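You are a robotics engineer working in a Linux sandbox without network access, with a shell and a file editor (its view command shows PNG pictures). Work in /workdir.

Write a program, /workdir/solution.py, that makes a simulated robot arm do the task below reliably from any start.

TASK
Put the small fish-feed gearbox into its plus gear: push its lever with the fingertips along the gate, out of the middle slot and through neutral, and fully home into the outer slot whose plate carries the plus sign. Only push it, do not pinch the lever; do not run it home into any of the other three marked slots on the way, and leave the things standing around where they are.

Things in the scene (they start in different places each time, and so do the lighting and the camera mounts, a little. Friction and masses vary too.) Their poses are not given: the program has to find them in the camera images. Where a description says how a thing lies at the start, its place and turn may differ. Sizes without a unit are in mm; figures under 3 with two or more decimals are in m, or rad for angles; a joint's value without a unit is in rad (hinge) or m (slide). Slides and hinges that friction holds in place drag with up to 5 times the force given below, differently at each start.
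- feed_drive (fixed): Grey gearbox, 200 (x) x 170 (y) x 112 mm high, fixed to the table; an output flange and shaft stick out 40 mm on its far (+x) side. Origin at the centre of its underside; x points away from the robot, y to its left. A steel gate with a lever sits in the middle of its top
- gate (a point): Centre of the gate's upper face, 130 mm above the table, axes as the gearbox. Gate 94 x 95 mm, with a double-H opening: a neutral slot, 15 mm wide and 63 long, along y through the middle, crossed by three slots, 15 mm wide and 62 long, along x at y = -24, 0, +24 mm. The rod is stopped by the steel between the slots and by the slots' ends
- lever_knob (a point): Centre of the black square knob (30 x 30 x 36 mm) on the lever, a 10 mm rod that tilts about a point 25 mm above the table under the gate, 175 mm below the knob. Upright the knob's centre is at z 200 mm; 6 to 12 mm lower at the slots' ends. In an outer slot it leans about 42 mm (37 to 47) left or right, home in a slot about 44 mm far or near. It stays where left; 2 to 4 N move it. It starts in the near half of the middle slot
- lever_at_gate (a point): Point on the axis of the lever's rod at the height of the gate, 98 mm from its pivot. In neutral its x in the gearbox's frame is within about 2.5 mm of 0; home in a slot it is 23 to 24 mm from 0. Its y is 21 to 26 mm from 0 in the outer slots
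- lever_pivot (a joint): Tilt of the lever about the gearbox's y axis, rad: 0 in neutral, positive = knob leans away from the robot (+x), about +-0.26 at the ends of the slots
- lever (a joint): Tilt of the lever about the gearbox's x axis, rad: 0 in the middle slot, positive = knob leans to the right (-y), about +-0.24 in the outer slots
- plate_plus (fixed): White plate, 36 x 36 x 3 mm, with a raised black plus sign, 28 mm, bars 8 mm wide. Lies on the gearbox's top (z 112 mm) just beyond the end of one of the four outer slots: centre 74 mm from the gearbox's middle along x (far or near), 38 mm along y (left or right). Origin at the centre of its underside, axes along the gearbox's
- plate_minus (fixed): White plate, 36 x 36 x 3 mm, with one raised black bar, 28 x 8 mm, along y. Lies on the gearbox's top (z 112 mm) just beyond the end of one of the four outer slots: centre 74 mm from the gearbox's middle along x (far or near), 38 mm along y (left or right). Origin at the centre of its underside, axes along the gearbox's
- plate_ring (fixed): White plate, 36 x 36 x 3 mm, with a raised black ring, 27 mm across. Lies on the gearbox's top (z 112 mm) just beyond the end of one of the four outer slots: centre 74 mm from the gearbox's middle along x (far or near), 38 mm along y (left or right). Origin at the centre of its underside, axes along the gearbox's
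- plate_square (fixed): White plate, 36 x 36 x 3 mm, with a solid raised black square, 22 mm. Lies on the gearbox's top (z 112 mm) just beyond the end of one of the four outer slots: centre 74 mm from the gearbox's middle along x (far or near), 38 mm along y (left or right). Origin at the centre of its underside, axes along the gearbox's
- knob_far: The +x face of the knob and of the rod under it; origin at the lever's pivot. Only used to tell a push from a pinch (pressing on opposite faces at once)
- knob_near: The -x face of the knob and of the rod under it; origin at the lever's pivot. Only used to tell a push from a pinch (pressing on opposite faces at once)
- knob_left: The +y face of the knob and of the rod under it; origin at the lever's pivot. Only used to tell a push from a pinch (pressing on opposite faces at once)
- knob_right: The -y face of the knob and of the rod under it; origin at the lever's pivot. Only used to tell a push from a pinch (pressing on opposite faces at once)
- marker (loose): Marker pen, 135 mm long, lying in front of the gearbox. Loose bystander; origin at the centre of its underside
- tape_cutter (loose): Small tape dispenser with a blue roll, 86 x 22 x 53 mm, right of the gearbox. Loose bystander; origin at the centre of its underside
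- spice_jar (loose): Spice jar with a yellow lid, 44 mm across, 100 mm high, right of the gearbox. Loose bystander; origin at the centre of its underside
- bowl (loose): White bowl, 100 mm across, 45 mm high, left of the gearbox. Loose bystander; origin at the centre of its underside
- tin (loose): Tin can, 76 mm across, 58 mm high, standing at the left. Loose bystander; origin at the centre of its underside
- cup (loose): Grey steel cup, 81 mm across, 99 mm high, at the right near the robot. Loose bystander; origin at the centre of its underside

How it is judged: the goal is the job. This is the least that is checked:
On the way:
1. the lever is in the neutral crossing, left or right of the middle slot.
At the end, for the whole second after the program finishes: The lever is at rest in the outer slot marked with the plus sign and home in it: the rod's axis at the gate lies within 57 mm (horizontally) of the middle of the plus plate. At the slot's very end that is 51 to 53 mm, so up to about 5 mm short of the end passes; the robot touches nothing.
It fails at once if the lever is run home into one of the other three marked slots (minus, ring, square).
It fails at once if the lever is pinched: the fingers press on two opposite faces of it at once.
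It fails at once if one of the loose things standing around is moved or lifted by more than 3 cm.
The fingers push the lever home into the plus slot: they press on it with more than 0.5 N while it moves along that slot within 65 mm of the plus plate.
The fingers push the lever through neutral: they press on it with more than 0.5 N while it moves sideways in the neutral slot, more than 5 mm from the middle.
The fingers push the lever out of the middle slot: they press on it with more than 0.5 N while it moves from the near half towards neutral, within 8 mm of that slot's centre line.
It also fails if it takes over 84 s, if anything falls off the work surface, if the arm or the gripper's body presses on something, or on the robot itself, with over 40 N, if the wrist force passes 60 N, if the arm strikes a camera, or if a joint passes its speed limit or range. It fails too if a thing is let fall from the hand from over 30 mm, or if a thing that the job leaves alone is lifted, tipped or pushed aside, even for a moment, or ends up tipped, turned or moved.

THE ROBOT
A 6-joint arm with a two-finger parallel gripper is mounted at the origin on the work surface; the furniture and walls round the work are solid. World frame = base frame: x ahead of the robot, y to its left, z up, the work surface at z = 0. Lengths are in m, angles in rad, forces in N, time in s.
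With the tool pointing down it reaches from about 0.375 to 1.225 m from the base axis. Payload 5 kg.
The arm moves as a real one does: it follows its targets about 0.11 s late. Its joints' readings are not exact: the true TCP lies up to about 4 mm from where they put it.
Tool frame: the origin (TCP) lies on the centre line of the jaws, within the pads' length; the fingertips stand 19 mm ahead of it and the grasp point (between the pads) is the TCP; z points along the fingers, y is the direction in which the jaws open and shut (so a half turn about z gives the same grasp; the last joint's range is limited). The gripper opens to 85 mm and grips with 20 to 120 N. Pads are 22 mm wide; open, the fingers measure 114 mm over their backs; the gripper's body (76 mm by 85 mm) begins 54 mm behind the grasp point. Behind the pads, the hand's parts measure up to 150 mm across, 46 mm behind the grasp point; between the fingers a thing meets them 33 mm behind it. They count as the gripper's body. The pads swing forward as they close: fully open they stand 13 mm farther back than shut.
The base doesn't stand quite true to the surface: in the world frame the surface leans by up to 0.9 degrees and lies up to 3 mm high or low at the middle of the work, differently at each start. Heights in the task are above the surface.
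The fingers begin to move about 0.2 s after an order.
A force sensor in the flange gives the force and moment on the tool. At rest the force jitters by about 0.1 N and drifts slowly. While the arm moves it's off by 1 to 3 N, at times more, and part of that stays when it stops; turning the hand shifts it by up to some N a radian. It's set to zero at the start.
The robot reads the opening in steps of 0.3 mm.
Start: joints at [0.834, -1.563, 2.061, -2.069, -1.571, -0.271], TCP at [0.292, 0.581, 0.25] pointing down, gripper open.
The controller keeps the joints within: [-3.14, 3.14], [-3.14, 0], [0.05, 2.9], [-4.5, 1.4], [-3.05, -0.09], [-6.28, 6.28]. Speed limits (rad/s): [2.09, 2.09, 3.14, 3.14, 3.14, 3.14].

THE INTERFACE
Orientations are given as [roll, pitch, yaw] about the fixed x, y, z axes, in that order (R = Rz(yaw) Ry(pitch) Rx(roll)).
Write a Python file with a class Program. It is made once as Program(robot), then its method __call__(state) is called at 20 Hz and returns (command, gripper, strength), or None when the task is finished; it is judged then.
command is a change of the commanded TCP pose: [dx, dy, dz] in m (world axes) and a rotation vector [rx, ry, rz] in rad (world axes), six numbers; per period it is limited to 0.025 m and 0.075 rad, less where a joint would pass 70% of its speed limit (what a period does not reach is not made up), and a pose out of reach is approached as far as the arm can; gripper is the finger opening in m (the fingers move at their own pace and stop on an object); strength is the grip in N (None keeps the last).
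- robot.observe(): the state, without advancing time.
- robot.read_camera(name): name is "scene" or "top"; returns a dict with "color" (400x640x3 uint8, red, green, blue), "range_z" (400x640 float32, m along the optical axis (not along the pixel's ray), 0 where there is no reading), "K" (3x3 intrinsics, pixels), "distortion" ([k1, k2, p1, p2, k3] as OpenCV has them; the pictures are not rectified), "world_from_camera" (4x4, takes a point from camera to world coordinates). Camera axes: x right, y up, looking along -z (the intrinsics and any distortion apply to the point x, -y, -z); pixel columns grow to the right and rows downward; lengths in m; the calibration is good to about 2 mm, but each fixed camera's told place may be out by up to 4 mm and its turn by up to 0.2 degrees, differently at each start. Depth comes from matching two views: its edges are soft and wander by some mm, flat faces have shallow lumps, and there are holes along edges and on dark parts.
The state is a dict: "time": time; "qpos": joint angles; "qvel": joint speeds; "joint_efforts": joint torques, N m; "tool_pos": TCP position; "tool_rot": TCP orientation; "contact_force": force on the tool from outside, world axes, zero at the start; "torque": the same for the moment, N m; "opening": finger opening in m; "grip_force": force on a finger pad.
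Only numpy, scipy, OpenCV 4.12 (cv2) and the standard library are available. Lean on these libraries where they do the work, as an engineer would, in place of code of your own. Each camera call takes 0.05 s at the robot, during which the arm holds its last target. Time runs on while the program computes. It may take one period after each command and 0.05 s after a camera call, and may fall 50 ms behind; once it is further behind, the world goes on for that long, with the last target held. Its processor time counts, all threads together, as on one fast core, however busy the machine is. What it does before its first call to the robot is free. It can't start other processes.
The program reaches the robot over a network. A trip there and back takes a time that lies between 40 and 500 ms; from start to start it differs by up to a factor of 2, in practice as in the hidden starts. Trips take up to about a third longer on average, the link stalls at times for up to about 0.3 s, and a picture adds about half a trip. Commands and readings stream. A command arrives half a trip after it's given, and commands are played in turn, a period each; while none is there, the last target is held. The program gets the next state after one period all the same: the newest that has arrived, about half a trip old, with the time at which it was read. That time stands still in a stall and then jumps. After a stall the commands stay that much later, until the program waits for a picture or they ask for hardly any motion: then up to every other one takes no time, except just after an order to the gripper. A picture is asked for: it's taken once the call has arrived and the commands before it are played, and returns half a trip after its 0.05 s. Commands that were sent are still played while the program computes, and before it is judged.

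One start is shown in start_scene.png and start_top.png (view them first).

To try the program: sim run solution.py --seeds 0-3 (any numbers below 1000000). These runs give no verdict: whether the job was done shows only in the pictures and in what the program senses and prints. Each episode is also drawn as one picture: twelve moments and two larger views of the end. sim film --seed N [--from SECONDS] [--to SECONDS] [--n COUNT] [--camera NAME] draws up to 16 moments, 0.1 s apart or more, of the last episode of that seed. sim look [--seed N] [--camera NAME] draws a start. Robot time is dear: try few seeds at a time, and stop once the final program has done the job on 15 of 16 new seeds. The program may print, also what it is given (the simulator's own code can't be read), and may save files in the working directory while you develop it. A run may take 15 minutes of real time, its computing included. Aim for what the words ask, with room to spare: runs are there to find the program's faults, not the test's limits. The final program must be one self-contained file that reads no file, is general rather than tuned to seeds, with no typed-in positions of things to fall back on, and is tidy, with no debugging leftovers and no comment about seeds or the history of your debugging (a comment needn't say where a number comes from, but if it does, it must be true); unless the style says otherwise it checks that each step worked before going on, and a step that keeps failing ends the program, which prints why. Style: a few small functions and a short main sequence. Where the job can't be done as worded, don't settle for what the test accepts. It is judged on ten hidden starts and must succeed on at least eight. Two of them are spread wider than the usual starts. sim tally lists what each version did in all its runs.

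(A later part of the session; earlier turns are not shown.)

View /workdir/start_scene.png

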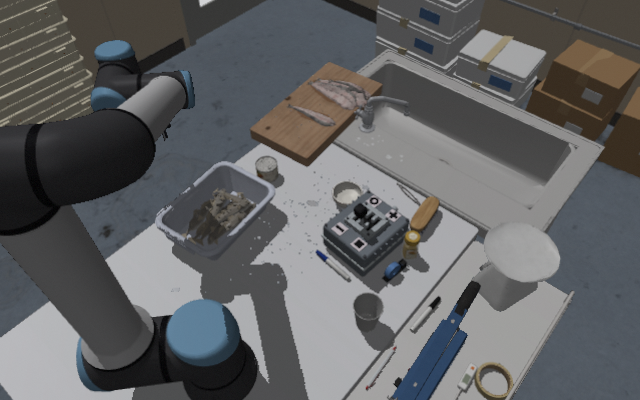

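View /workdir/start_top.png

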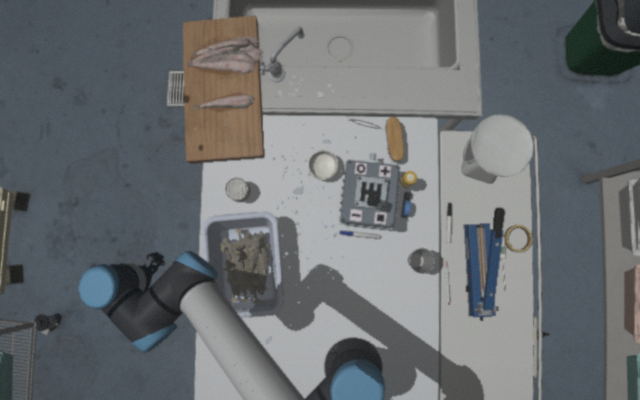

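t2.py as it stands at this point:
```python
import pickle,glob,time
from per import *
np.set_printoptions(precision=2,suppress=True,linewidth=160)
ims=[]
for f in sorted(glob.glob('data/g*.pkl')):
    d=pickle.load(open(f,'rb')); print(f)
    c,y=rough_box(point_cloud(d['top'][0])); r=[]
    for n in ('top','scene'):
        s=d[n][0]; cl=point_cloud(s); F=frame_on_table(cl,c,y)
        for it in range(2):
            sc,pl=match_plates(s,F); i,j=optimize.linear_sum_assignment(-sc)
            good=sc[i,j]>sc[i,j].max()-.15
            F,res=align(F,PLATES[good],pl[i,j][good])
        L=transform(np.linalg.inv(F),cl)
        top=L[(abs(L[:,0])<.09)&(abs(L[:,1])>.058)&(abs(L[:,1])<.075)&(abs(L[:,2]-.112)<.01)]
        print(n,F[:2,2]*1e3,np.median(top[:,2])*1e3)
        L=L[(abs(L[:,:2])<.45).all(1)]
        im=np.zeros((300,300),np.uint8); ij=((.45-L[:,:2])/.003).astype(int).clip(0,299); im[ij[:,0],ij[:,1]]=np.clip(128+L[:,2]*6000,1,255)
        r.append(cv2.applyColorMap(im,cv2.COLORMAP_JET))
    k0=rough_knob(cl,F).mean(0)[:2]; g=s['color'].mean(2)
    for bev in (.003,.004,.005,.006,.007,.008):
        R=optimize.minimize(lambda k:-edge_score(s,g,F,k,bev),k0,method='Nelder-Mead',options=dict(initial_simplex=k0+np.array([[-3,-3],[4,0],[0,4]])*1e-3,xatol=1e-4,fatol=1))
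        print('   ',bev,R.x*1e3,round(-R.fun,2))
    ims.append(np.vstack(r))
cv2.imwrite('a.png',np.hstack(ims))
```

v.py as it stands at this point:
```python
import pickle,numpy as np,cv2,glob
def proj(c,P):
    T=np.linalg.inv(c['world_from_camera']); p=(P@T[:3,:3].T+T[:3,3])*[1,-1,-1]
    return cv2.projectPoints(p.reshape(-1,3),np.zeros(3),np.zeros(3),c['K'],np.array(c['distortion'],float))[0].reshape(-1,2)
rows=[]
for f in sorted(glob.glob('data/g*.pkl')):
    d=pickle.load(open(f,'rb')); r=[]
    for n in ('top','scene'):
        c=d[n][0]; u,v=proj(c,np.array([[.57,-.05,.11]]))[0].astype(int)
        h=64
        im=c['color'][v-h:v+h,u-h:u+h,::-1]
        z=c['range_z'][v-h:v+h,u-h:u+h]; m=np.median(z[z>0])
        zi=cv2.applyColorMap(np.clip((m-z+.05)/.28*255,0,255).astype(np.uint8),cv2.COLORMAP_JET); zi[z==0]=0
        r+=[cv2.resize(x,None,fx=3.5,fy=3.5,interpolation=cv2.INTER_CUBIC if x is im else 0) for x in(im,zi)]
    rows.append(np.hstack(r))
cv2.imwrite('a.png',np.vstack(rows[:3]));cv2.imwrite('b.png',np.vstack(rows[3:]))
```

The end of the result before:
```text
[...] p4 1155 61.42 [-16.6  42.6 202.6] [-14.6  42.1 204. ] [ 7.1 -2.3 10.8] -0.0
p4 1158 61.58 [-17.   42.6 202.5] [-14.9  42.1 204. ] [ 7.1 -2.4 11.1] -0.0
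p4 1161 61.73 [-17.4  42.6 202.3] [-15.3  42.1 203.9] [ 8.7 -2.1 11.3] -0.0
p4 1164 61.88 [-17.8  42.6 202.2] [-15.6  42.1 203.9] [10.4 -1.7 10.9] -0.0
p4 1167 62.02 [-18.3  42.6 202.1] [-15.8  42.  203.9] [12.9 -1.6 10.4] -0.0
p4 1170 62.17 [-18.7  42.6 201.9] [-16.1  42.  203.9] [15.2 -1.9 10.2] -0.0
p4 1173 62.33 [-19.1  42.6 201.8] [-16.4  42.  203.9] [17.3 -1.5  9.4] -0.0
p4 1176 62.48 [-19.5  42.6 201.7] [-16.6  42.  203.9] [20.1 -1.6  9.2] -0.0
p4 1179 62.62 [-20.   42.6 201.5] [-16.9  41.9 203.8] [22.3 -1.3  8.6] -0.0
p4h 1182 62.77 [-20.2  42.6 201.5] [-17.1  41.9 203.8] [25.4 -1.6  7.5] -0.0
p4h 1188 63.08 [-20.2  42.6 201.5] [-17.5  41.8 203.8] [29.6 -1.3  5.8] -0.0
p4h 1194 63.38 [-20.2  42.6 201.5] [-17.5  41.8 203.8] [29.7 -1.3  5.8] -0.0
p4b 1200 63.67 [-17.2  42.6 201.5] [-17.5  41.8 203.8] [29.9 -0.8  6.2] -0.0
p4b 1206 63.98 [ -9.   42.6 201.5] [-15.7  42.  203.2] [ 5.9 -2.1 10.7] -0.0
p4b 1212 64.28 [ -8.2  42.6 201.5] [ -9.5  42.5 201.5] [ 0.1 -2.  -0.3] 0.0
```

```bash
cd /workdir; cat > solution.py <<'E'
"""Shift the feed gearbox into its plus gear by pushing the knob with the shut fingertips.

The cameras give the gearbox's pose, the plus plate and the knob's place in the gate. Each of the
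three pushes finds the knob by touch, which takes out the camera and arm errors along the push,
and is checked in a new picture before the next one begins. Units: m, rad, N, s.
"""
import itertools

import cv2
import numpy as np
from scipy import ndimage, optimize
from scipy.spatial.transform import Rotation

# The gearbox, in its own frame.
BOX_SIZE = np.array([0.200, 0.170])
BOX_TOP = 0.112
SIGN_HEIGHT = 0.116
PLATES = np.array([[0.074, 0.038], [0.074, -0.038], [-0.074, 0.038], [-0.074, -0.038]])
PIVOT = np.array([0.0, 0.0, 0.025])
LEVER = 0.175
KNOB_HALF = np.array([0.015, 0.015, 0.018])
KNOB_BEVEL = 0.0055
KNOB_AT_STOP = np.array([0.0406, 0.0426])  # with the rod against the end of an outer / the neutral slot
NEUTRAL_TOLERANCE = 0.0025                 # the neutral slot leaves the knob about 4 mm either way
STOP_TOLERANCE = 0.004

# The hand and its moves.
PERIOD = 0.05
GRIP = 40.0
TIP_LENGTH = 0.019
PAD_HALF_WIDTH = 0.011
TIP_DEPTH = 0.007                          # fingertips below the knob's centre
STANDOFF = 0.018                           # gap to the knob when the fingers come down
HOVER_HEIGHT = 0.275
LOOK_PLACE = np.array([0.03, 0.25, 0.30])  # TCP from the gearbox, world axes: clear of the scene camera's view

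# Pushing.
PUSH_SPEED = 0.012
CREEP_SPEED = 0.003
CREEP_ZONE = 0.004
MAX_LEAD = 0.005                           # command ahead of the reading: bounds the force whatever the delay
TOUCH_ZONE = 0.016                         # the knob gives way within this of its expected place
OVERRUN = 0.008                            # how far past its expected place a slot's end is sought
TOUCH_FORCE = 1.5
MAX_FORCE = 30.0
TRIES = 3
LAST_PUSH_TIME = 66.0


class Failure(Exception):
    """A step that could not be done."""


# ---------------------------------------------------------------- seeing

def transform(frame, points):
    return points @ frame[:3, :3].T + frame[:3, 3]


def make_frame(rotation, origin):
    frame = np.eye(4)
    frame[:3, :3], frame[:3, 3] = rotation.as_matrix(), origin
    return frame


class View:
    """One picture from a camera, with its depth as points in the world."""

    def __init__(self, shot):
        self.pose = shot["world_from_camera"]
        self.lens = shot["K"], np.asarray(shot["distortion"], float)
        self.grey = shot["color"].mean(axis=2, dtype=np.float32)
        rows, cols = np.nonzero(shot["range_z"])
        rays = cv2.undistortPoints(np.column_stack([cols, rows]).astype(np.float32)[:, None], *self.lens)[:, 0]
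        rays = np.column_stack([rays[:, 0], -rays[:, 1], -np.ones(len(rays))])
        self.cloud = transform(self.pose, rays * shot["range_z"][rows, cols, None])

    def project(self, frame, points):
        local = transform(np.linalg.inv(self.pose) @ frame, points.reshape(-1, 3)) * [1, -1, -1]
        pixels, _ = cv2.projectPoints(local, np.zeros(3), np.zeros(3), *self.lens)
        return pixels.reshape(points.shape[:-1] + (2,))

    def brightness(self, pixels):
        return ndimage.map_coordinates(self.grey, [pixels[..., 1], pixels[..., 0]], order=1)


def rough_gearbox(cloud):
    """Centre and yaw of the patch at the gearbox's height that is nearest to it in size."""
    points = cloud[abs(cloud[:, 2] - BOX_TOP - 0.008) < 0.025, :2]
    cells = tuple(((points - points.min(axis=0)) / 0.005).astype(int).T + 2)
    grid = np.zeros(np.max(cells, axis=1) + 3, bool)
    grid[cells] = True
    grid = ndimage.binary_fill_holes(ndimage.binary_closing(grid))
    labels, count = ndimage.label(ndimage.binary_opening(grid, np.ones((11, 11))))
    if count == 0:
        raise Failure("the gearbox is not in sight")
    patches = [cv2.minAreaRect(points[labels[cells] == i + 1].astype(np.float32)) for i in range(count)]
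    centre, _, angle = min(patches, key=lambda patch: abs(np.sort(patch[1])[::-1] - BOX_SIZE).max())
    return np.array(centre), np.radians((angle + 45) % 90 - 45)


def frame_on_table(cloud, centre, yaw):
    """A frame that stands on the plane of the table around the given place."""
    near = cloud[(np.linalg.norm(cloud[:, :2] - centre, axis=1) < 0.3) & (abs(cloud[:, 2]) < 0.025)]
    for band in (0.010, 0.006, 0.005, 0.005):
        terms = np.column_stack([near[:, :2] - centre, np.ones(len(near))])
        plane = np.linalg.lstsq(terms, near[:, 2], rcond=None)[0]
        near = near[abs(terms @ plane - near[:, 2]) < band]
    return make_frame(Rotation.from_euler("zxy", [yaw, plane[1], -plane[0]]), [*centre, plane[2]])


def sign_templates():
    """The plus, minus, ring and square plates at 1 mm a pixel, blurred as the cameras show them."""
    x, y = abs(np.mgrid[-21:21.1:0.25, -21:21.1:0.25])
    bar, extent = (x < 4) & (y < 14), np.maximum(x, y)
    signs = bar | bar.T, bar, abs(np.hypot(x, y) - 10.5) < 3, extent < 11
    plates = [np.where(extent < 18, 1.0 - sign, 0.45).astype(np.float32) for sign in signs]
    return [cv2.GaussianBlur(plate, (0, 0), 8)[::4, ::4].copy() for plate in plates]


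def match_plates(view, frame, slack=18):
    """For each [plate, sign]: how well it matches, and where in the frame (sought within slack mm)."""
    patch = np.moveaxis(np.mgrid[-21 - slack:22 + slack, -21 - slack:22 + slack], 0, -1) / 1000
    scores, places = np.zeros((4, 4)), np.zeros((4, 4, 2))
    templates = sign_templates()
    for i, plate in enumerate(PLATES):
        points = np.dstack([plate + patch, np.full(patch.shape[:2], SIGN_HEIGHT)])
        image = view.brightness(view.project(frame, points))
        for j, template in enumerate(templates):
            match = cv2.matchTemplate(image, template, cv2.TM_CCOEFF_NORMED)
            peak = ndimage.center_of_mass(np.maximum(match - match.max() + 0.05, 0))
            scores[i, j], places[i, j] = match.max(), plate + (np.array(peak) - slack) / 1000
    return scores, places


def fit_gearbox(view, centre, yaw):
    """The gearbox's frame as this camera sees it, fitted to the plates, and the plates' scores."""
    frame = frame_on_table(view.cloud, centre, yaw)
    for _ in range(2):
        scores, places = match_plates(view, frame)
        signs = optimize.linear_sum_assignment(scores, maximize=True)
        clear = scores[signs] > max(0.65, scores[signs].max() - 0.15)
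        if clear.sum() < 2:
            raise Failure("the gearbox's plates cannot be made out")
        model, seen = (np.pad(p[clear], [(0, 0), (0, 1)]) for p in (PLATES, places[signs]))
        turn = Rotation.align_vectors(seen - seen.mean(axis=0), model - model.mean(axis=0))[0]
        frame = frame @ make_frame(turn, seen.mean(axis=0) - turn.apply(model.mean(axis=0)))
    return frame, scores


def survey(top, scene):
    """The gearbox's frame (both cameras' mean, and the scene camera's own) and the plus plate's corner."""
    centre, yaw = rough_gearbox(top.cloud)
    frames, scores = zip(*(fit_gearbox(view, centre, yaw) for view in (top, scene)))
    plus = optimize.linear_sum_assignment(sum(scores).T, maximize=True)[1][0]
    if not any(score[plus, 0] > 0.8 and score[plus].argmax() == 0 for score in scores):
        raise Failure("the plus sign cannot be told from the others")
    frames = np.array(frames)
    mean = make_frame(Rotation.from_matrix(frames[:, :3, :3]).mean(), frames[:, :3, 3].mean(axis=0))
    return mean, frames[1], np.sign(PLATES[plus])


def outline_contrast(view, frame, knob):
    """How much darker the picture is just inside the outline of a knob at (x, y) than just outside."""
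    side = -np.arcsin(knob[1] / LEVER)
    tilt = Rotation.from_euler("xy", [side, np.arcsin(knob[0] / (LEVER * np.cos(side)))])
    octants = np.array(list(itertools.product((-1, 1), repeat=3)))
    corners = np.vstack([octants * (KNOB_HALF - KNOB_BEVEL * (1 - axis)) for axis in np.eye(3)])
    pixels = view.project(frame, PIVOT + tilt.apply(corners + [0, 0, LEVER]))
    hull = cv2.convexHull(pixels.astype(np.float32))[:, 0]
    edges = np.roll(hull, -1, axis=0) - hull
    lengths = np.linalg.norm(edges, axis=1)
    outward = 0.8 * edges[:, ::-1] * [1, -1] / lengths[:, None]
    samples = hull + np.linspace(0.1, 0.9, 5)[:, None, None] * edges
    step = view.brightness(samples + outward) - view.brightness(samples - outward)
    return np.average((np.sign(step) * np.sqrt(abs(step))).mean(axis=0), weights=lengths)


def find_knob(view, frame):
    """The knob's (x, y) in the gearbox, from depth and then from its outline; None if it is unclear."""
    points = transform(np.linalg.inv(frame), view.cloud)
    points = points[(abs(points - PIVOT - [0, 0, LEVER]) < [0.08, 0.08, 0.03]).all(axis=1)]
    if len(points) < 10:
        return None
    rough = np.median(points[:, :2], axis=0)
    simplex = rough + np.array([[-0.003, -0.003], [0.004, 0.0], [0.0, 0.004]])
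    fit = optimize.minimize(lambda knob: -outline_contrast(view, frame, knob), rough, method="Nelder-Mead",
                            options={"initial_simplex": simplex, "xatol": 1e-4, "fatol": 0.1})
    return fit.x if -fit.fun > 3.0 and np.linalg.norm(fit.x - rough) < 0.015 else None


# ---------------------------------------------------------------- moving

class Arm:
    """The commanded pose and the newest state. Its moves are generators of one command a period."""

    def __init__(self, state):
        self.state = state
        self.position = np.array(state["tool_pos"])
        self.yaw = state["tool_rot"][2]

    def step(self, position, yaw):
        command = np.r_[position - self.position, 0.0, 0.0, yaw - self.yaw]
        self.position, self.yaw = position, yaw
        return command

    def glide(self, goal, speed, goal_yaw=None):
        """A straight move that starts and ends smoothly."""
        start, yaw = self.position, self.yaw
        turn = 0.0 if goal_yaw is None else goal_yaw - yaw
        steps = int(max(np.linalg.norm(goal - start) / speed, abs(turn) / 0.75, 0.3) / PERIOD) + 1
        for share in (1 - np.cos(np.linspace(0, np.pi, steps + 1)[1:])) / 2:
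            yield self.step(start + share * (goal - start), yaw + share * turn)

    def settle(self):
        for _ in range(int(3.0 / PERIOD)):
            if np.linalg.norm(self.state["tool_pos"] - self.position) < 0.001:
                return
            yield np.zeros(6)
        raise Failure(f"the arm does not reach {self.position.round(3)}")

    def resting_force(self):
        readings = []
        for _ in range(10):
            yield np.zeros(6)
            readings.append(self.state["contact_force"])
        return np.mean(readings[4:], axis=0)


def breakaway(record):
    """From (travel, force) readings: the travel at which the knob gave way, and the lever's drag."""
    travel, force = ndimage.uniform_filter1d(np.array(record), 3, axis=0).T
    drag = force[travel < TOUCH_ZONE].max()
    if drag < TOUCH_FORCE:
        return min(travel[-1], TOUCH_ZONE), 0.0
    return travel[np.argmax(force > 0.8 * drag)], drag


def stroke(arm, contact, direction, length, to_stop):
    """Meet the knob near contact and push it on by length, or to the slot's end that lies about there.

    Returns whether the lever was felt to run against steel.
    """
    zero = yield from arm.resting_force()
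    commanded, record, idle = (arm.position - contact) @ direction, [], 0
    while idle < 1.2 / PERIOD:
        travel = (arm.state["tool_pos"] - contact) @ direction
        force = (zero - arm.state["contact_force"]) @ direction
        record.append((travel, force))
        start, drag = breakaway(record)
        if force > MAX_FORCE or (travel > TOUCH_ZONE and force > 1.25 * drag + 6.0):
            return True
        left = start + length - commanded
        speed = PUSH_SPEED if left > CREEP_ZONE else CREEP_SPEED
        advance = max(0.0, min(speed * PERIOD, left + OVERRUN * to_stop, travel + MAX_LEAD - commanded))
        idle = idle + 1 if advance < 1e-5 else 0
        commanded += advance
        yield arm.step(arm.position + advance * direction, arm.yaw)
    return False


def push(arm, box, knob, axis, goal):
    """Come down beside the knob, push it to goal along a gearbox axis, and rise again.

    A goal other than neutral is a slot's end. Returns whether the lever ran against steel.
    """
    to_stop = goal != 0
    sign = np.sign(goal if to_stop else -knob[axis])
    direction = sign * box[:3, axis]
    # A knob that leans towards the fingers meets them with its top edge, which moves farther than its centre.
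    gearing = 0.96 if to_stop else 1.08
    overhang = max(0.0, -0.08 * sign * knob[axis])
    height = PIVOT[2] + np.sqrt(LEVER ** 2 - knob @ knob) - TIP_DEPTH + TIP_LENGTH
    contact = transform(box, np.r_[knob, height]) - (KNOB_HALF[0] + PAD_HALF_WIDTH + overhang) * direction
    beside = contact - STANDOFF * direction
    rise = (HOVER_HEIGHT - height) * box[:3, 2]

    yield from arm.glide(beside + rise, 0.22, np.arctan2(box[1, axis], box[0, axis]))
    yield from arm.settle()
    yield from arm.glide(beside, 0.08)
    yield from arm.settle()
    length = gearing * max(0.0, sign * (goal - knob[axis]))
    stopped = yield from stroke(arm, contact, direction, length, to_stop)
    yield from arm.glide(arm.position - 0.014 * direction, 0.04)
    yield from arm.glide(arm.position + rise, 0.12)
    return stopped


# ---------------------------------------------------------------- the job

class Program:
    def __init__(self, robot):
        self.robot = robot
        self.arm = Arm(robot.observe())
        self.commands = self.main()

    def __call__(self, state):
        self.arm.state = state
        try:
            command = next(self.commands, None)
        except Failure as failure:
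            print(f"Gave up: {failure}.")
            return None
        return None if command is None else (command, 0.0, GRIP)

    def view(self, camera):
        return View(self.robot.read_camera(camera))

    def look_at_knob(self):
        for _ in range(TRIES):
            knob = find_knob(self.view("scene"), self.box_in_scene)
            if knob is not None:
                return knob
        raise Failure("the knob cannot be made out")

    def stand_clear(self):
        yield from self.arm.glide(self.box[:3, 3] + LOOK_PLACE, 0.22, np.pi / 4)

    def shift(self, name, axis, goal):
        """Push until the picture shows the knob at goal and, at a slot's end, the fingers have felt it."""
        for _ in range(TRIES):
            if self.arm.state["time"] > LAST_PUSH_TIME:
                raise Failure(f"no time is left to push the lever {name}")
            stopped = yield from push(self.arm, self.box, self.knob, axis, goal)
            yield from self.stand_clear()
            self.knob = self.look_at_knob()
            print(f"Pushed {name}: knob at {(self.knob * 1000).round(1)} mm, end felt: {stopped}")
            if goal == 0 and abs(self.knob[axis]) < NEUTRAL_TOLERANCE:
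                return
            if goal != 0 and stopped and np.sign(goal) * (goal - self.knob[axis]) < STOP_TOLERANCE:
                return
        raise Failure(f"the lever does not go {name}")

    def main(self):
        self.box, self.box_in_scene, corner = survey(self.view("top"), self.view("scene"))
        self.knob = self.look_at_knob()
        home = corner * KNOB_AT_STOP
        print(f"Plus is {'far' if corner[0] > 0 else 'near'} {'left' if corner[1] > 0 else 'right'}; "
              f"knob at {(self.knob * 1000).round(1)} mm")
        yield from self.stand_clear()
        yield from self.shift("into neutral", 0, 0.0)
        yield from self.shift("across neutral", 1, home[1])
        yield from self.shift("home", 0, home[0])
        print("The lever is home in the plus slot.")
E
cat > mkdev.sh <<'E'
cat solution.py > dev.py; cat >> dev.py <<'F'

import pickle, time as _t, os
_P, _stroke, _bk = Program, stroke, breakaway
LOG = dict(strokes=[], shots=[], states=[])
def breakaway(record):
    r = _bk(record); LOG['last'] = (record, r); return r
def stroke(arm, contact, direction, length, to_stop):
    t0 = arm.state['time']
    r = yield from _stroke(arm, contact, direction, length, to_stop)
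    rec, (st, dr) = LOG['last']
    LOG['strokes'].append((np.array(rec), st, dr, length, r))
    print('   stroke t %.1f-%.1f start %.1f drag %.1f length %.1f went %.1f (cmd %.1f) F %.1f' % (t0, arm.state['time'], st*1e3, dr, length*1e3, (rec[-1][0]-st)*1e3, ((arm.position-contact)@direction-st)*1e3, rec[-1][1]))
    return r
class Program(_P):
    def __init__(s, robot):
        for k in ('strokes','shots','states'): LOG[k] = []
        super().__init__(robot)
    def view(s, cam):
        sh = s.robot.read_camera(cam); LOG['shots'].append((cam, sh)); return View(sh)
    def __call__(s, st):
        LOG['states'].append((s.arm.position, st))
        r = super().__call__(st)
        if r is None:
            n = '/workdir/logs/d%d.pkl' % (_t.time()*1000 % 1e9); print(n, s.box[:3,3].round(3), np.degrees(np.arctan2(s.box[1,0],s.box[0,0])).round(1))
            pickle.dump(LOG, open(n, 'wb'))
        return r
F
E
sh mkdev.sh
cat > t3.py <<'E'
import pickle,glob,time
from solution import *
for f in sorted(glob.glob('data/g*.pkl')):
    d=pickle.load(open(f,'rb'))
    for i in range(3):
        t=time.process_time(); S=View(d['scene'][i]); b,bs,c=survey(View(d['top'][i]),S)
        print(f,(b[:3,3]*1e3).round(1),np.degrees(np.arctan2(b[1,0],b[0,0])).round(2),b[2,2].round(3),c,(find_knob(S,bs)*1e3).round(1),round(time.process_time()-t,2))
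E
OMP_NUM_THREADS=1 OPENBLAS_NUM_THREADS=1 python3 t3.py
```

```text
data/g000.pkl [5.836e+02 1.254e+02 1.000e-01] 15.48 1.0 [1. 1.] [-30.6  -1.8] 1.07
data/g000.pkl [5.834e+02 1.256e+02 2.000e-01] 15.51 1.0 [1. 1.] [-30.7  -1.7] 1.14
data/g000.pkl [5.834e+02 1.255e+02 4.000e-01] 15.53 1.0 [1. 1.] [-30.5  -1.7] 0.51
data/g001.pkl [ 5.707e+02 -3.010e+01  3.000e-01] -13.98 1.0 [ 1. -1.] [-19.5  -0.2] 0.54
data/g001.pkl [ 5.709e+02 -2.990e+01 -2.000e-01] -13.96 1.0 [ 1. -1.] [-19.7  -0.1] 0.49
data/g001.pkl [ 5.707e+02 -3.010e+01  3.000e-01] -13.93 1.0 [ 1. -1.] [-19.9   0.1] 0.5
data/g002.pkl [537.8  43.1   4.4] -16.76 1.0 [-1.  1.] [-25.2   1. ] 0.57
data/g002.pkl [537.8  43.3   4.7] -16.8 1.0 [-1.  1.] [-25.    1.2] 0.66
data/g002.pkl [537.9  43.    4.4] -16.8 1.0 [-1.  1.] [-25.   1.] 0.57
data/g003.pkl [505.3 -46.   -4. ] 2.87 1.0 [-1.  1.] [-33.6   1.4] 0.61
data/g003.pkl [505.3 -46.1  -4.4] 2.89 1.0 [-1.  1.] [-33.9   1.2] 0.47
data/g003.pkl [505.3 -46.   -4.1] 2.9 1.0 [-1.  1.] [-33.8   1.4] 0.42
data/g004.pkl [579.2  78.6   2.3] -14.55 1.0 [ 1. -1.] [-24.9   1.9] 0.46
data/g004.pkl [579.1  78.4   2.2] -14.53 1.0 [ 1. -1.] [-25.1   1.7] 0.49
data/g004.pkl [579.3  78.5   2.3] -14.55 1.0 [ 1. -1.] [-24.9   2. ] 0.47
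data/g005.pkl [501.2  95.2  -0.7] -7.33 1.0 [-1. -1.] [-19.7   1.8] 0.49
data/g005.pkl [501.3  95.4  -1. ] -7.34 1.0 [-1. -1.] [-19.7   2. ] 0.5
data/g005.pkl [501.3  95.4  -0.7] -7.32 1.0 [-1. -1.] [-19.9   1.7] 0.46
/workdir/solution.py:146: UserWarning: Optimal rotation is not uniquely or poorly defined for the given sets of vectors.
  turn = Rotation.align_vectors(seen - seen.mean(axis=0), model - model.mean(axis=0))[0]
```

```bash
cd /workdir; python3 - <<'E'
s=open('solution.py').read()
old=s[s.index("        model, seen = (np.pad"):s.index("    return frame, scores\n")]
new='''        model, seen = PLATES[clear] @ [1, 1j], places[signs][clear] @ [1, 1j]
        turn = np.angle(np.vdot(model - model.mean(), seen - seen.mean()))
        shift = seen.mean() - np.exp(1j * turn) * model.mean()
        frame = frame @ make_frame(Rotation.from_euler("z", turn), [shift.real, shift.imag, 0.0])
'''
open('solution.py','w').write(s.replace(old,new))
E
OMP_NUM_THREADS=1 python3 t3.py | awk 'NR%3==1'; sh mkdev.sh; sim run dev.py --seeds 0-2,5
```

```text
data/g000.pkl [5.836e+02 1.254e+02 1.000e-01] 15.48 1.0 [1. 1.] [-30.6  -1.8] 0.89
data/g001.pkl [ 5.707e+02 -3.010e+01  3.000e-01] -13.98 1.0 [ 1. -1.] [-19.5  -0.2] 0.83
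data/g002.pkl [537.8  43.1   4.4] -16.76 1.0 [-1.  1.] [-25.2   1. ] 0.55
data/g003.pkl [505.3 -46.   -4. ] 2.87 1.0 [-1.  1.] [-33.6   1.4] 0.45
data/g004.pkl [579.2  78.6   2.3] -14.55 1.0 [ 1. -1.] [-24.9   1.9] 0.46
data/g005.pkl [501.2  95.2  -0.7] -7.33 1.0 [-1. -1.] [-19.7   1.8] 0.53
seed 0: ran (42.53 s, 0.21 s of it while the program computed)
  peaks (forces smoothed over 0.04 s; joint_speed as a share of its limit): {'wrist_N': 19.46, 'joint_speed': 0.4}
  printed:
    Plus is near left; knob at [-25.1   0.9] mm
       stroke t 5.6-12.0 start 0.9 drag 6.3 length 27.2 went 27.1 (cmd 27.2) F 5.6
    Pushed into neutral: knob at [-0.1  0.4] mm, end felt: False
       stroke t 17.5-25.5 start 6.7 drag 6.1 length 40.5 went 42.4 (cmd 44.0) F 14.3
    Pushed across neutral: knob at [-0.8 41.3] mm, end felt: True
       stroke t 30.9-38.3 start 5.0 drag 6.0 length 38.2 went 39.4 (cmd 41.1) F 14.0
    Pushed home: knob at [-39.5  41.7] mm, end felt: True
    The lever is home in the plus slot.
    /workdir/logs/d220358269.pkl [0.538 0.043 0.004] -16.8
seed 1: ran (41.53 s, 0.33 s of it while the program computed)
  peaks (forces smoothed over 0.04 s; joint_speed as a share of its limit): {'wrist_N': 18.21, 'joint_speed': 0.52}
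  printed:
    Plus is far left; knob at [-30.6  -1.7] mm
       stroke t 5.3-12.6 start 4.9 drag 7.5 length 33.1 went 33.0 (cmd 33.1) F 6.3
    Pushed into neutral: knob at [ 1.3 -1.5] mm, end felt: False
       stroke t 17.8-25.4 start 5.2 drag 6.6 length 42.4 went 43.1 (cmd 44.6) F 14.8
    Pushed across neutral: knob at [ 0.5 40.4] mm, end felt: True
       stroke t 30.6-37.9 start 3.6 drag 7.0 length 38.5 went 39.1 (cmd 41.1) F 15.9
    Pushed home: knob at [37.2 39.7] mm, end felt: True
    The lever is home in the plus slot.
    /workdir/logs/d220360824.pkl [0.583 0.125 0.   ] 15.6
seed 2: ran (40.11 s, 0.28 s of it while the program computed)
  peaks (forces smoothed over 0.04 s; joint_speed as a share of its limit): {'wrist_N': 17.91, 'joint_speed': 0.44}
  printed:
    Plus is far right; knob at [-19.6  -0.2] mm
       stroke t 5.7-11.6 start 0.3 drag 7.2 length 21.2 went 21.1 (cmd 21.2) F 6.8
    Pushed into neutral: knob at [-1.3  0.5] mm, end felt: False
       stroke t 16.5-23.6 start 5.6 drag 6.5 length 41.4 went 40.8 (cmd 42.2) F 15.4
    Pushed across neutral: knob at [ -0.8 -40.8] mm, end felt: True
       stroke t 28.7-36.2 start 0.9 drag 7.0 length 39.7 went 41.0 (cmd 42.9) F 15.0
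    Pushed home: knob at [ 39.7 -40.5] mm, end felt: True
    The lever is home in the plus slot.
    /workdir/logs/d220352523.pkl [ 0.571 -0.03   0.   ] -14.0
seed 5: ran (39.96 s, 0.14 s of it while the program computed)
  peaks (forces smoothed over 0.04 s; joint_speed as a share of its limit): {'wrist_N': 20.37, 'joint_speed': 0.5}
  printed:
    Plus is near right; knob at [-19.6   2. ] mm
       stroke t 5.4-11.4 start 1.1 drag 7.2 length 21.2 went 21.1 (cmd 21.2) F 6.4
    Pushed into neutral: knob at [-0.8  2.7] mm, end felt: False
       stroke t 16.4-23.5 start 0.5 drag 4.8 length 43.5 went 43.6 (cmd 45.0) F 12.3
    Pushed across neutral: knob at [ -1.  -41.6] mm, end felt: True
       stroke t 28.9-35.8 start 5.1 drag 6.7 length 38.1 went 37.7 (cmd 39.3) F 14.7
    Pushed home: knob at [-38.  -41.1] mm, end felt: True
    The lever is home in the plus slot.
    /workdir/logs/d220346855.pkl [ 0.501  0.095 -0.001] -7.3
seed 0 drawn, picture: /workdir/pics/film_11_0.png
seed 1 drawn, picture: /workdir/pics/film_11_1.png
seed 2 drawn, picture: /workdir/pics/film_11_2.png
seed 5 drawn, picture: /workdir/pics/film_11_5.png
4 run
```

```bash
cd /workdir; cat > show.py <<'E'
import pickle,sys,glob
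from solution import *
rows=[]
for f in sys.argv[1:]:
    L=pickle.load(open(f,'rb')); sh=L['shots']; b,bs,c=survey(View(sh[0][1]),View(sh[1][1])); r=[]
    for cam,s in sh[2:6]:
        V=View(s); k=find_knob(V,bs)
        p=transform(np.linalg.inv(bs),V.cloud); p=p[(abs(p-PIVOT-[0,0,LEVER])<[.08,.08,.03]).all(1)]
        print(f,(k*1e3).round(1),(np.median(p[:,:2],0)*1e3).round(1),len(p),round(outline_contrast(V,bs,k),1))
        side=-np.arcsin(k[1]/LEVER); tilt=Rotation.from_euler("xy",[side,np.arcsin(k[0]/(LEVER*np.cos(side)))])
        o=np.array(list(itertools.product((-1,1),repeat=3))); cs=np.vstack([o*(KNOB_HALF-KNOB_BEVEL*(1-a)) for a in np.eye(3)])
        h=cv2.convexHull(V.project(bs,PIVOT+tilt.apply(cs+[0,0,LEVER])).astype(np.float32))[:,0]
        u,v=V.project(bs,np.array([[0,0,.17]]))[0].astype(int)
        im=cv2.resize(np.clip(s['color'][v-32:v+32,u-32:u+32,::-1]*1.5,0,255).astype(np.uint8),None,fx=5,fy=5,interpolation=0)
        cv2.polylines(im,[((h-[u-32,v-32]+.5)*5).astype(np.int32)],True,(0,0,255)); r.append(im)
    im=np.full((320,600,3),255,np.uint8)
    for x in range(-20,60,10): cv2.line(im,((x+20)*7,0),((x+20)*7,320),(220,220,220))
    for y in range(0,30,5): cv2.line(im,(0,290-y*12),(600,290-y*12),(220,220,220))
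    for (rec,st,dr,ln,ok),col in zip(L['strokes'],[(0,0,255),(0,150,0),(255,0,0),(0,0,0),(0,200,200)]):
        cv2.polylines(im,[np.c_[(rec[:,0]*1e3+20)*7,290-rec[:,1]*12].astype(np.int32)],False,col)
    while len(r)<4: r.append(np.zeros((320,320,3),np.uint8))
    rows.append(np.hstack(r+[im]))
cv2.imwrite('a.png',np.vstack(rows))
E
python3 show.py logs/d*.pkl
```

View /workdir/a.png

View /workdir/pics/film_11_1.png

```text
logs/d220346855.pkl [-19.6   2. ] [-20.3   3.4] 119 7.7
logs/d220346855.pkl [-0.8  2.7] [-1.   0.6] 86 8.3
logs/d220346855.pkl [ -1.  -41.6] [ -5.7 -37.7] 93 7.1
logs/d220346855.pkl [-38.  -41.1] [-42.  -40.8] 107 5.4
logs/d220352523.pkl [-19.6  -0.2] [-21.4  -2.7] 104 8.0
logs/d220352523.pkl [-1.3  0.5] [-2.8  2.8] 79 7.3
logs/d220352523.pkl [ -0.8 -40.8] [ -6.9 -36.8] 78 6.2
logs/d220352523.pkl [ 39.7 -40.5] [ 36.9 -44.1] 109 8.9
logs/d220358269.pkl [-25.1   0.9] [-29.3  -1.6] 108 6.5
logs/d220358269.pkl [-0.1  0.4] [-5.1 -2.5] 130 7.8
logs/d220358269.pkl [-0.8 41.3] [-6.3 38. ] 120 8.0
logs/d220358269.pkl [-39.5  41.7] [-41.5  40.2] 99 7.9
logs/d220360824.pkl [-30.6  -1.7] [-32.1  -1.1] 139 6.4
logs/d220360824.pkl [ 1.3 -1.5] [-4.8  0.8] 106 8.3
logs/d220360824.pkl [ 0.5 40.4] [-5.9 37.3] 81 8.0
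logs/d220360824.pkl [37.2 39.7] [29.5 37.2] 81 8.5
```

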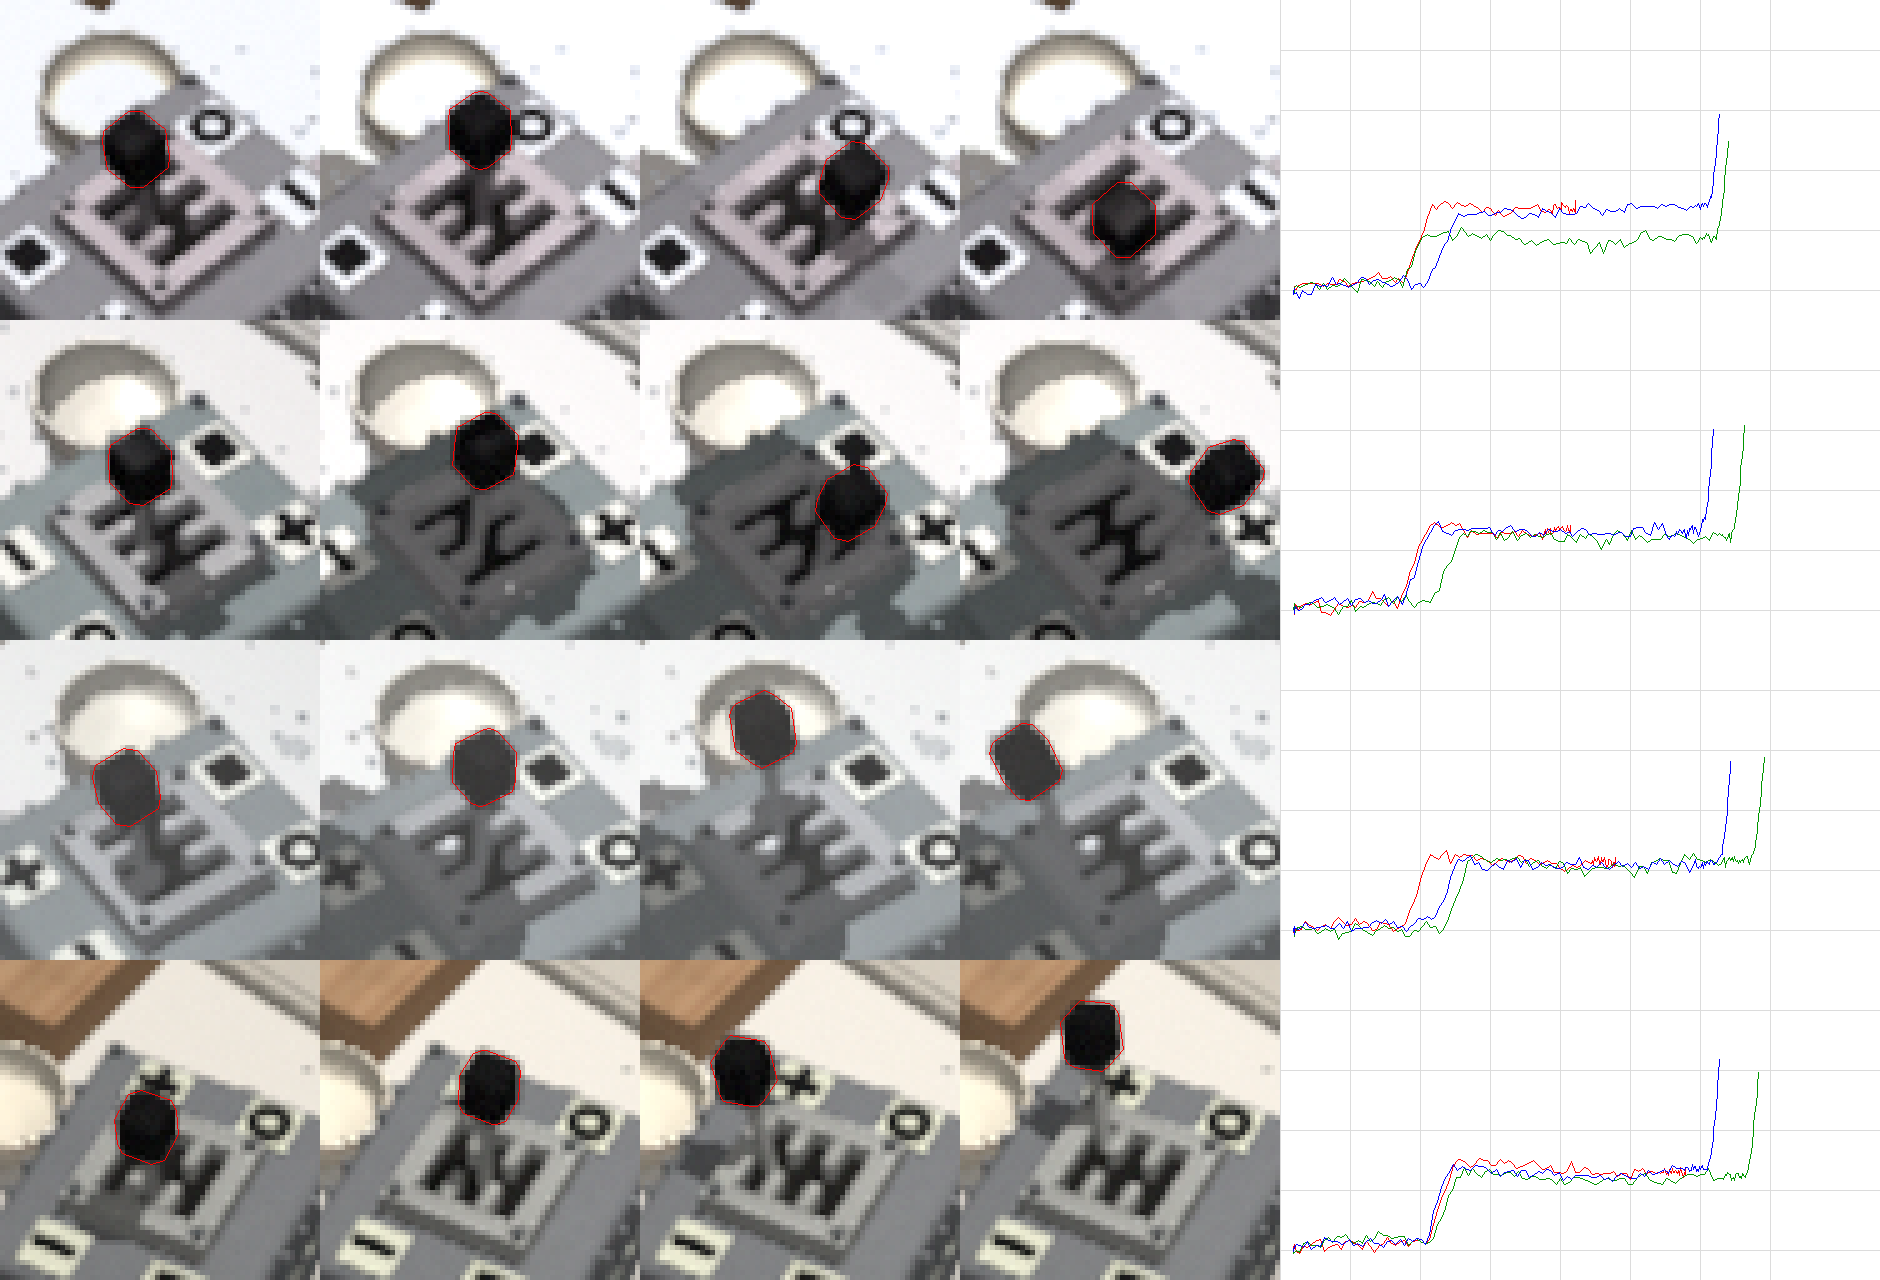

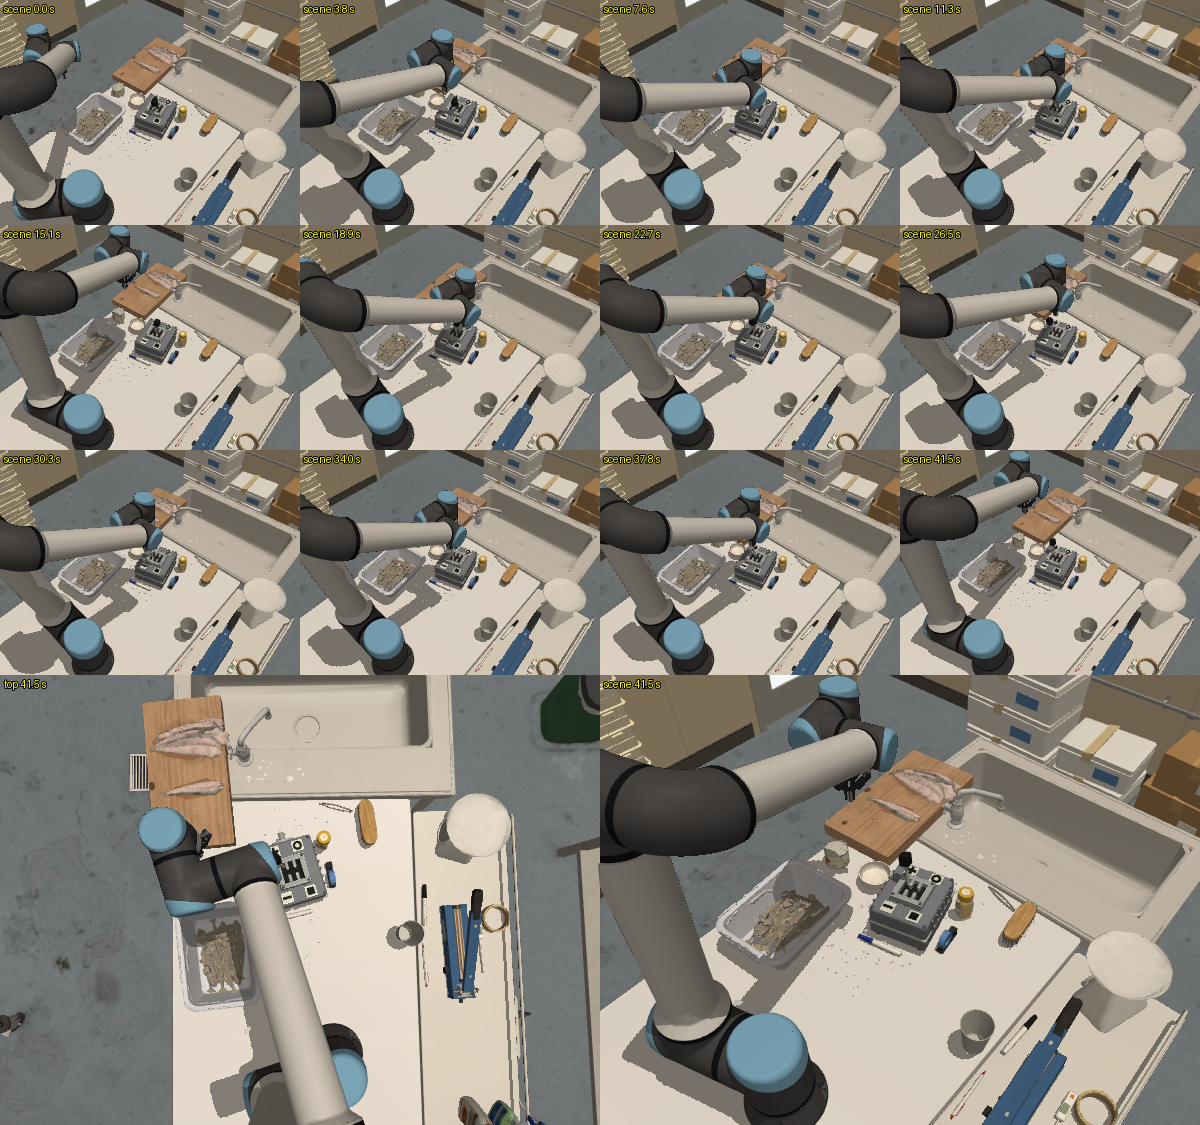

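```bash
cd /workdir; python3 - <<'E'
s=open('solution.py').read()
def rep(a,b):
    global s
    assert s.count(a)==1,a
    s=s.replace(a,b)
rep("KNOB_AT_STOP = np.array([0.0406, 0.0426])  # with the rod against the end of an outer / the neutral slot","KNOB_AT_STOP = np.array([0.0395, 0.0415])  # x at the end of an outer slot, y at the end of the neutral slot")
rep("STOP_TOLERANCE = 0.004\n","STOP_TOLERANCE = 0.0045\n")
rep("LOOK_PLACE = np.array([0.03, 0.25, 0.30])  # TCP from the gearbox, world axes: clear of the scene camera's view",
"TRAVEL_SPEED = 0.26\nLOOK_SWING = 0.8                           # left of the gearbox: keeps the arm and its shadow off the gate\nLOOK_RADIUS = 0.62\nLOOK_HEIGHT = 0.30")
rep("        yield from self.arm.glide(self.box[:3, 3] + LOOK_PLACE, 0.22, np.pi / 4)\n",
"""        bearing = np.arctan2(self.box[1, 3], self.box[0, 3]) + LOOK_SWING
        place = np.array([LOOK_RADIUS * np.cos(bearing), LOOK_RADIUS * np.sin(bearing), LOOK_HEIGHT])
        yield from self.arm.glide(place, TRAVEL_SPEED, bearing)
""")
rep("beside + rise, 0.22,","beside + rise, TRAVEL_SPEED,")
rep("gearing = 0.96 if","gearing = 1.0 if")
rep("-fit.fun > 3.0","-fit.fun > 2.5")
open('solution.py','w').write(s)
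E
sh mkdev.sh
cp dev.py f1.py; cat >> f1.py <<'E'
_s2=stroke
def stroke(arm, contact, direction, length, to_stop):
    n=len(LOG['strokes'])
    if n==0: length+=0.007
    if n==2: length-=0.016
    return (yield from _s2(arm, contact, direction, length, to_stop))
E
cp dev.py f2.py; cat >> f2.py <<'E'
_s2=stroke
def stroke(arm, contact, direction, length, to_stop):
    n=len(LOG['strokes'])
    if n==0: length-=0.005
    r=yield from _s2(arm, contact, direction, length, to_stop)
    return r and n!=3
E
sim run f1.py --seeds 6; sim run f2.py --seeds 7
```

```text
seed 6: ran (68.8 s, 0.13 s of it while the program computed)
  peaks (forces smoothed over 0.04 s; joint_speed as a share of its limit): {'wrist_N': 44.91, 'joint_speed': 0.4}
  printed:
    Plus is far right; knob at [-36.4   0.7] mm
       stroke t 4.9-12.8 start -1.3 drag 8.4 length 46.3 went 46.4 (cmd 46.3) F 6.4
    Pushed into neutral: knob at [8.1 0.7] mm, end felt: False
       stroke t 19.2-24.8 start 9.2 drag 5.7 length 8.8 went 8.0 (cmd 8.8) F 6.1
    Pushed into neutral: knob at [-0.1  0.3] mm, end felt: False
       stroke t 31.1-40.2 start 0.9 drag 5.6 length 25.8 went 33.5 (cmd 33.8) F 5.4
    Pushed across neutral: knob at [  0.7 -33.1] mm, end felt: False
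       stroke t 46.6-50.7 start 9.3 drag 30.9 length 8.4 went 0.3 (cmd 4.3) F 32.2
    Pushed across neutral: knob at [ -0.  -43.4] mm, end felt: True
       stroke t 57.4-64.1 start -0.8 drag 7.7 length 39.5 went 38.8 (cmd 41.1) F 15.8
    Pushed home: knob at [ 39.3 -43. ] mm, end felt: True
    The lever is home in the plus slot.
    /workdir/logs/d220583745.pkl [0.592 0.054 0.   ] -4.2
seed 6 drawn, picture: /workdir/pics/film_12_6.png
1 run
seed 7: ran (65.83 s, 0.19 s of it while the program computed)
  peaks (forces smoothed over 0.04 s; joint_speed as a share of its limit): {'wrist_N': 40.46, 'joint_speed': 0.42}
  printed:
    Plus is far left; knob at [-26.    2.8] mm
       stroke t 4.3-10.3 start -1.8 drag 3.2 length 23.1 went 23.1 (cmd 23.1) F 2.4
    Pushed into neutral: knob at [-5.3  2.3] mm, end felt: False
       stroke t 16.2-22.1 start -0.9 drag 3.0 length 5.7 went 5.7 (cmd 5.7) F 2.9
    Pushed into neutral: knob at [-0.2  2.5] mm, end felt: False
       stroke t 28.2-35.4 start 4.7 drag 6.3 length 39.0 went 39.7 (cmd 41.1) F 14.8
    Pushed across neutral: knob at [-0.3 41.7] mm, end felt: True
       stroke t 41.3-48.6 start -0.6 drag 2.7 length 39.8 went 41.4 (cmd 42.9) F 10.2
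    Pushed home: knob at [41.6 41.9] mm, end felt: False
       stroke t 54.5-61.5 start -1.2 drag 29.7 length 0.0 went 0.4 (cmd 2.5) F 30.2
    Pushed home: knob at [43.3 41.8] mm, end felt: True
    The lever is home in the plus slot.
    /workdir/logs/d220722225.pkl [ 0.517  0.072 -0.   ] -9.4
seed 7 drawn, picture: /workdir/pics/film_13_7.png
1 run
```

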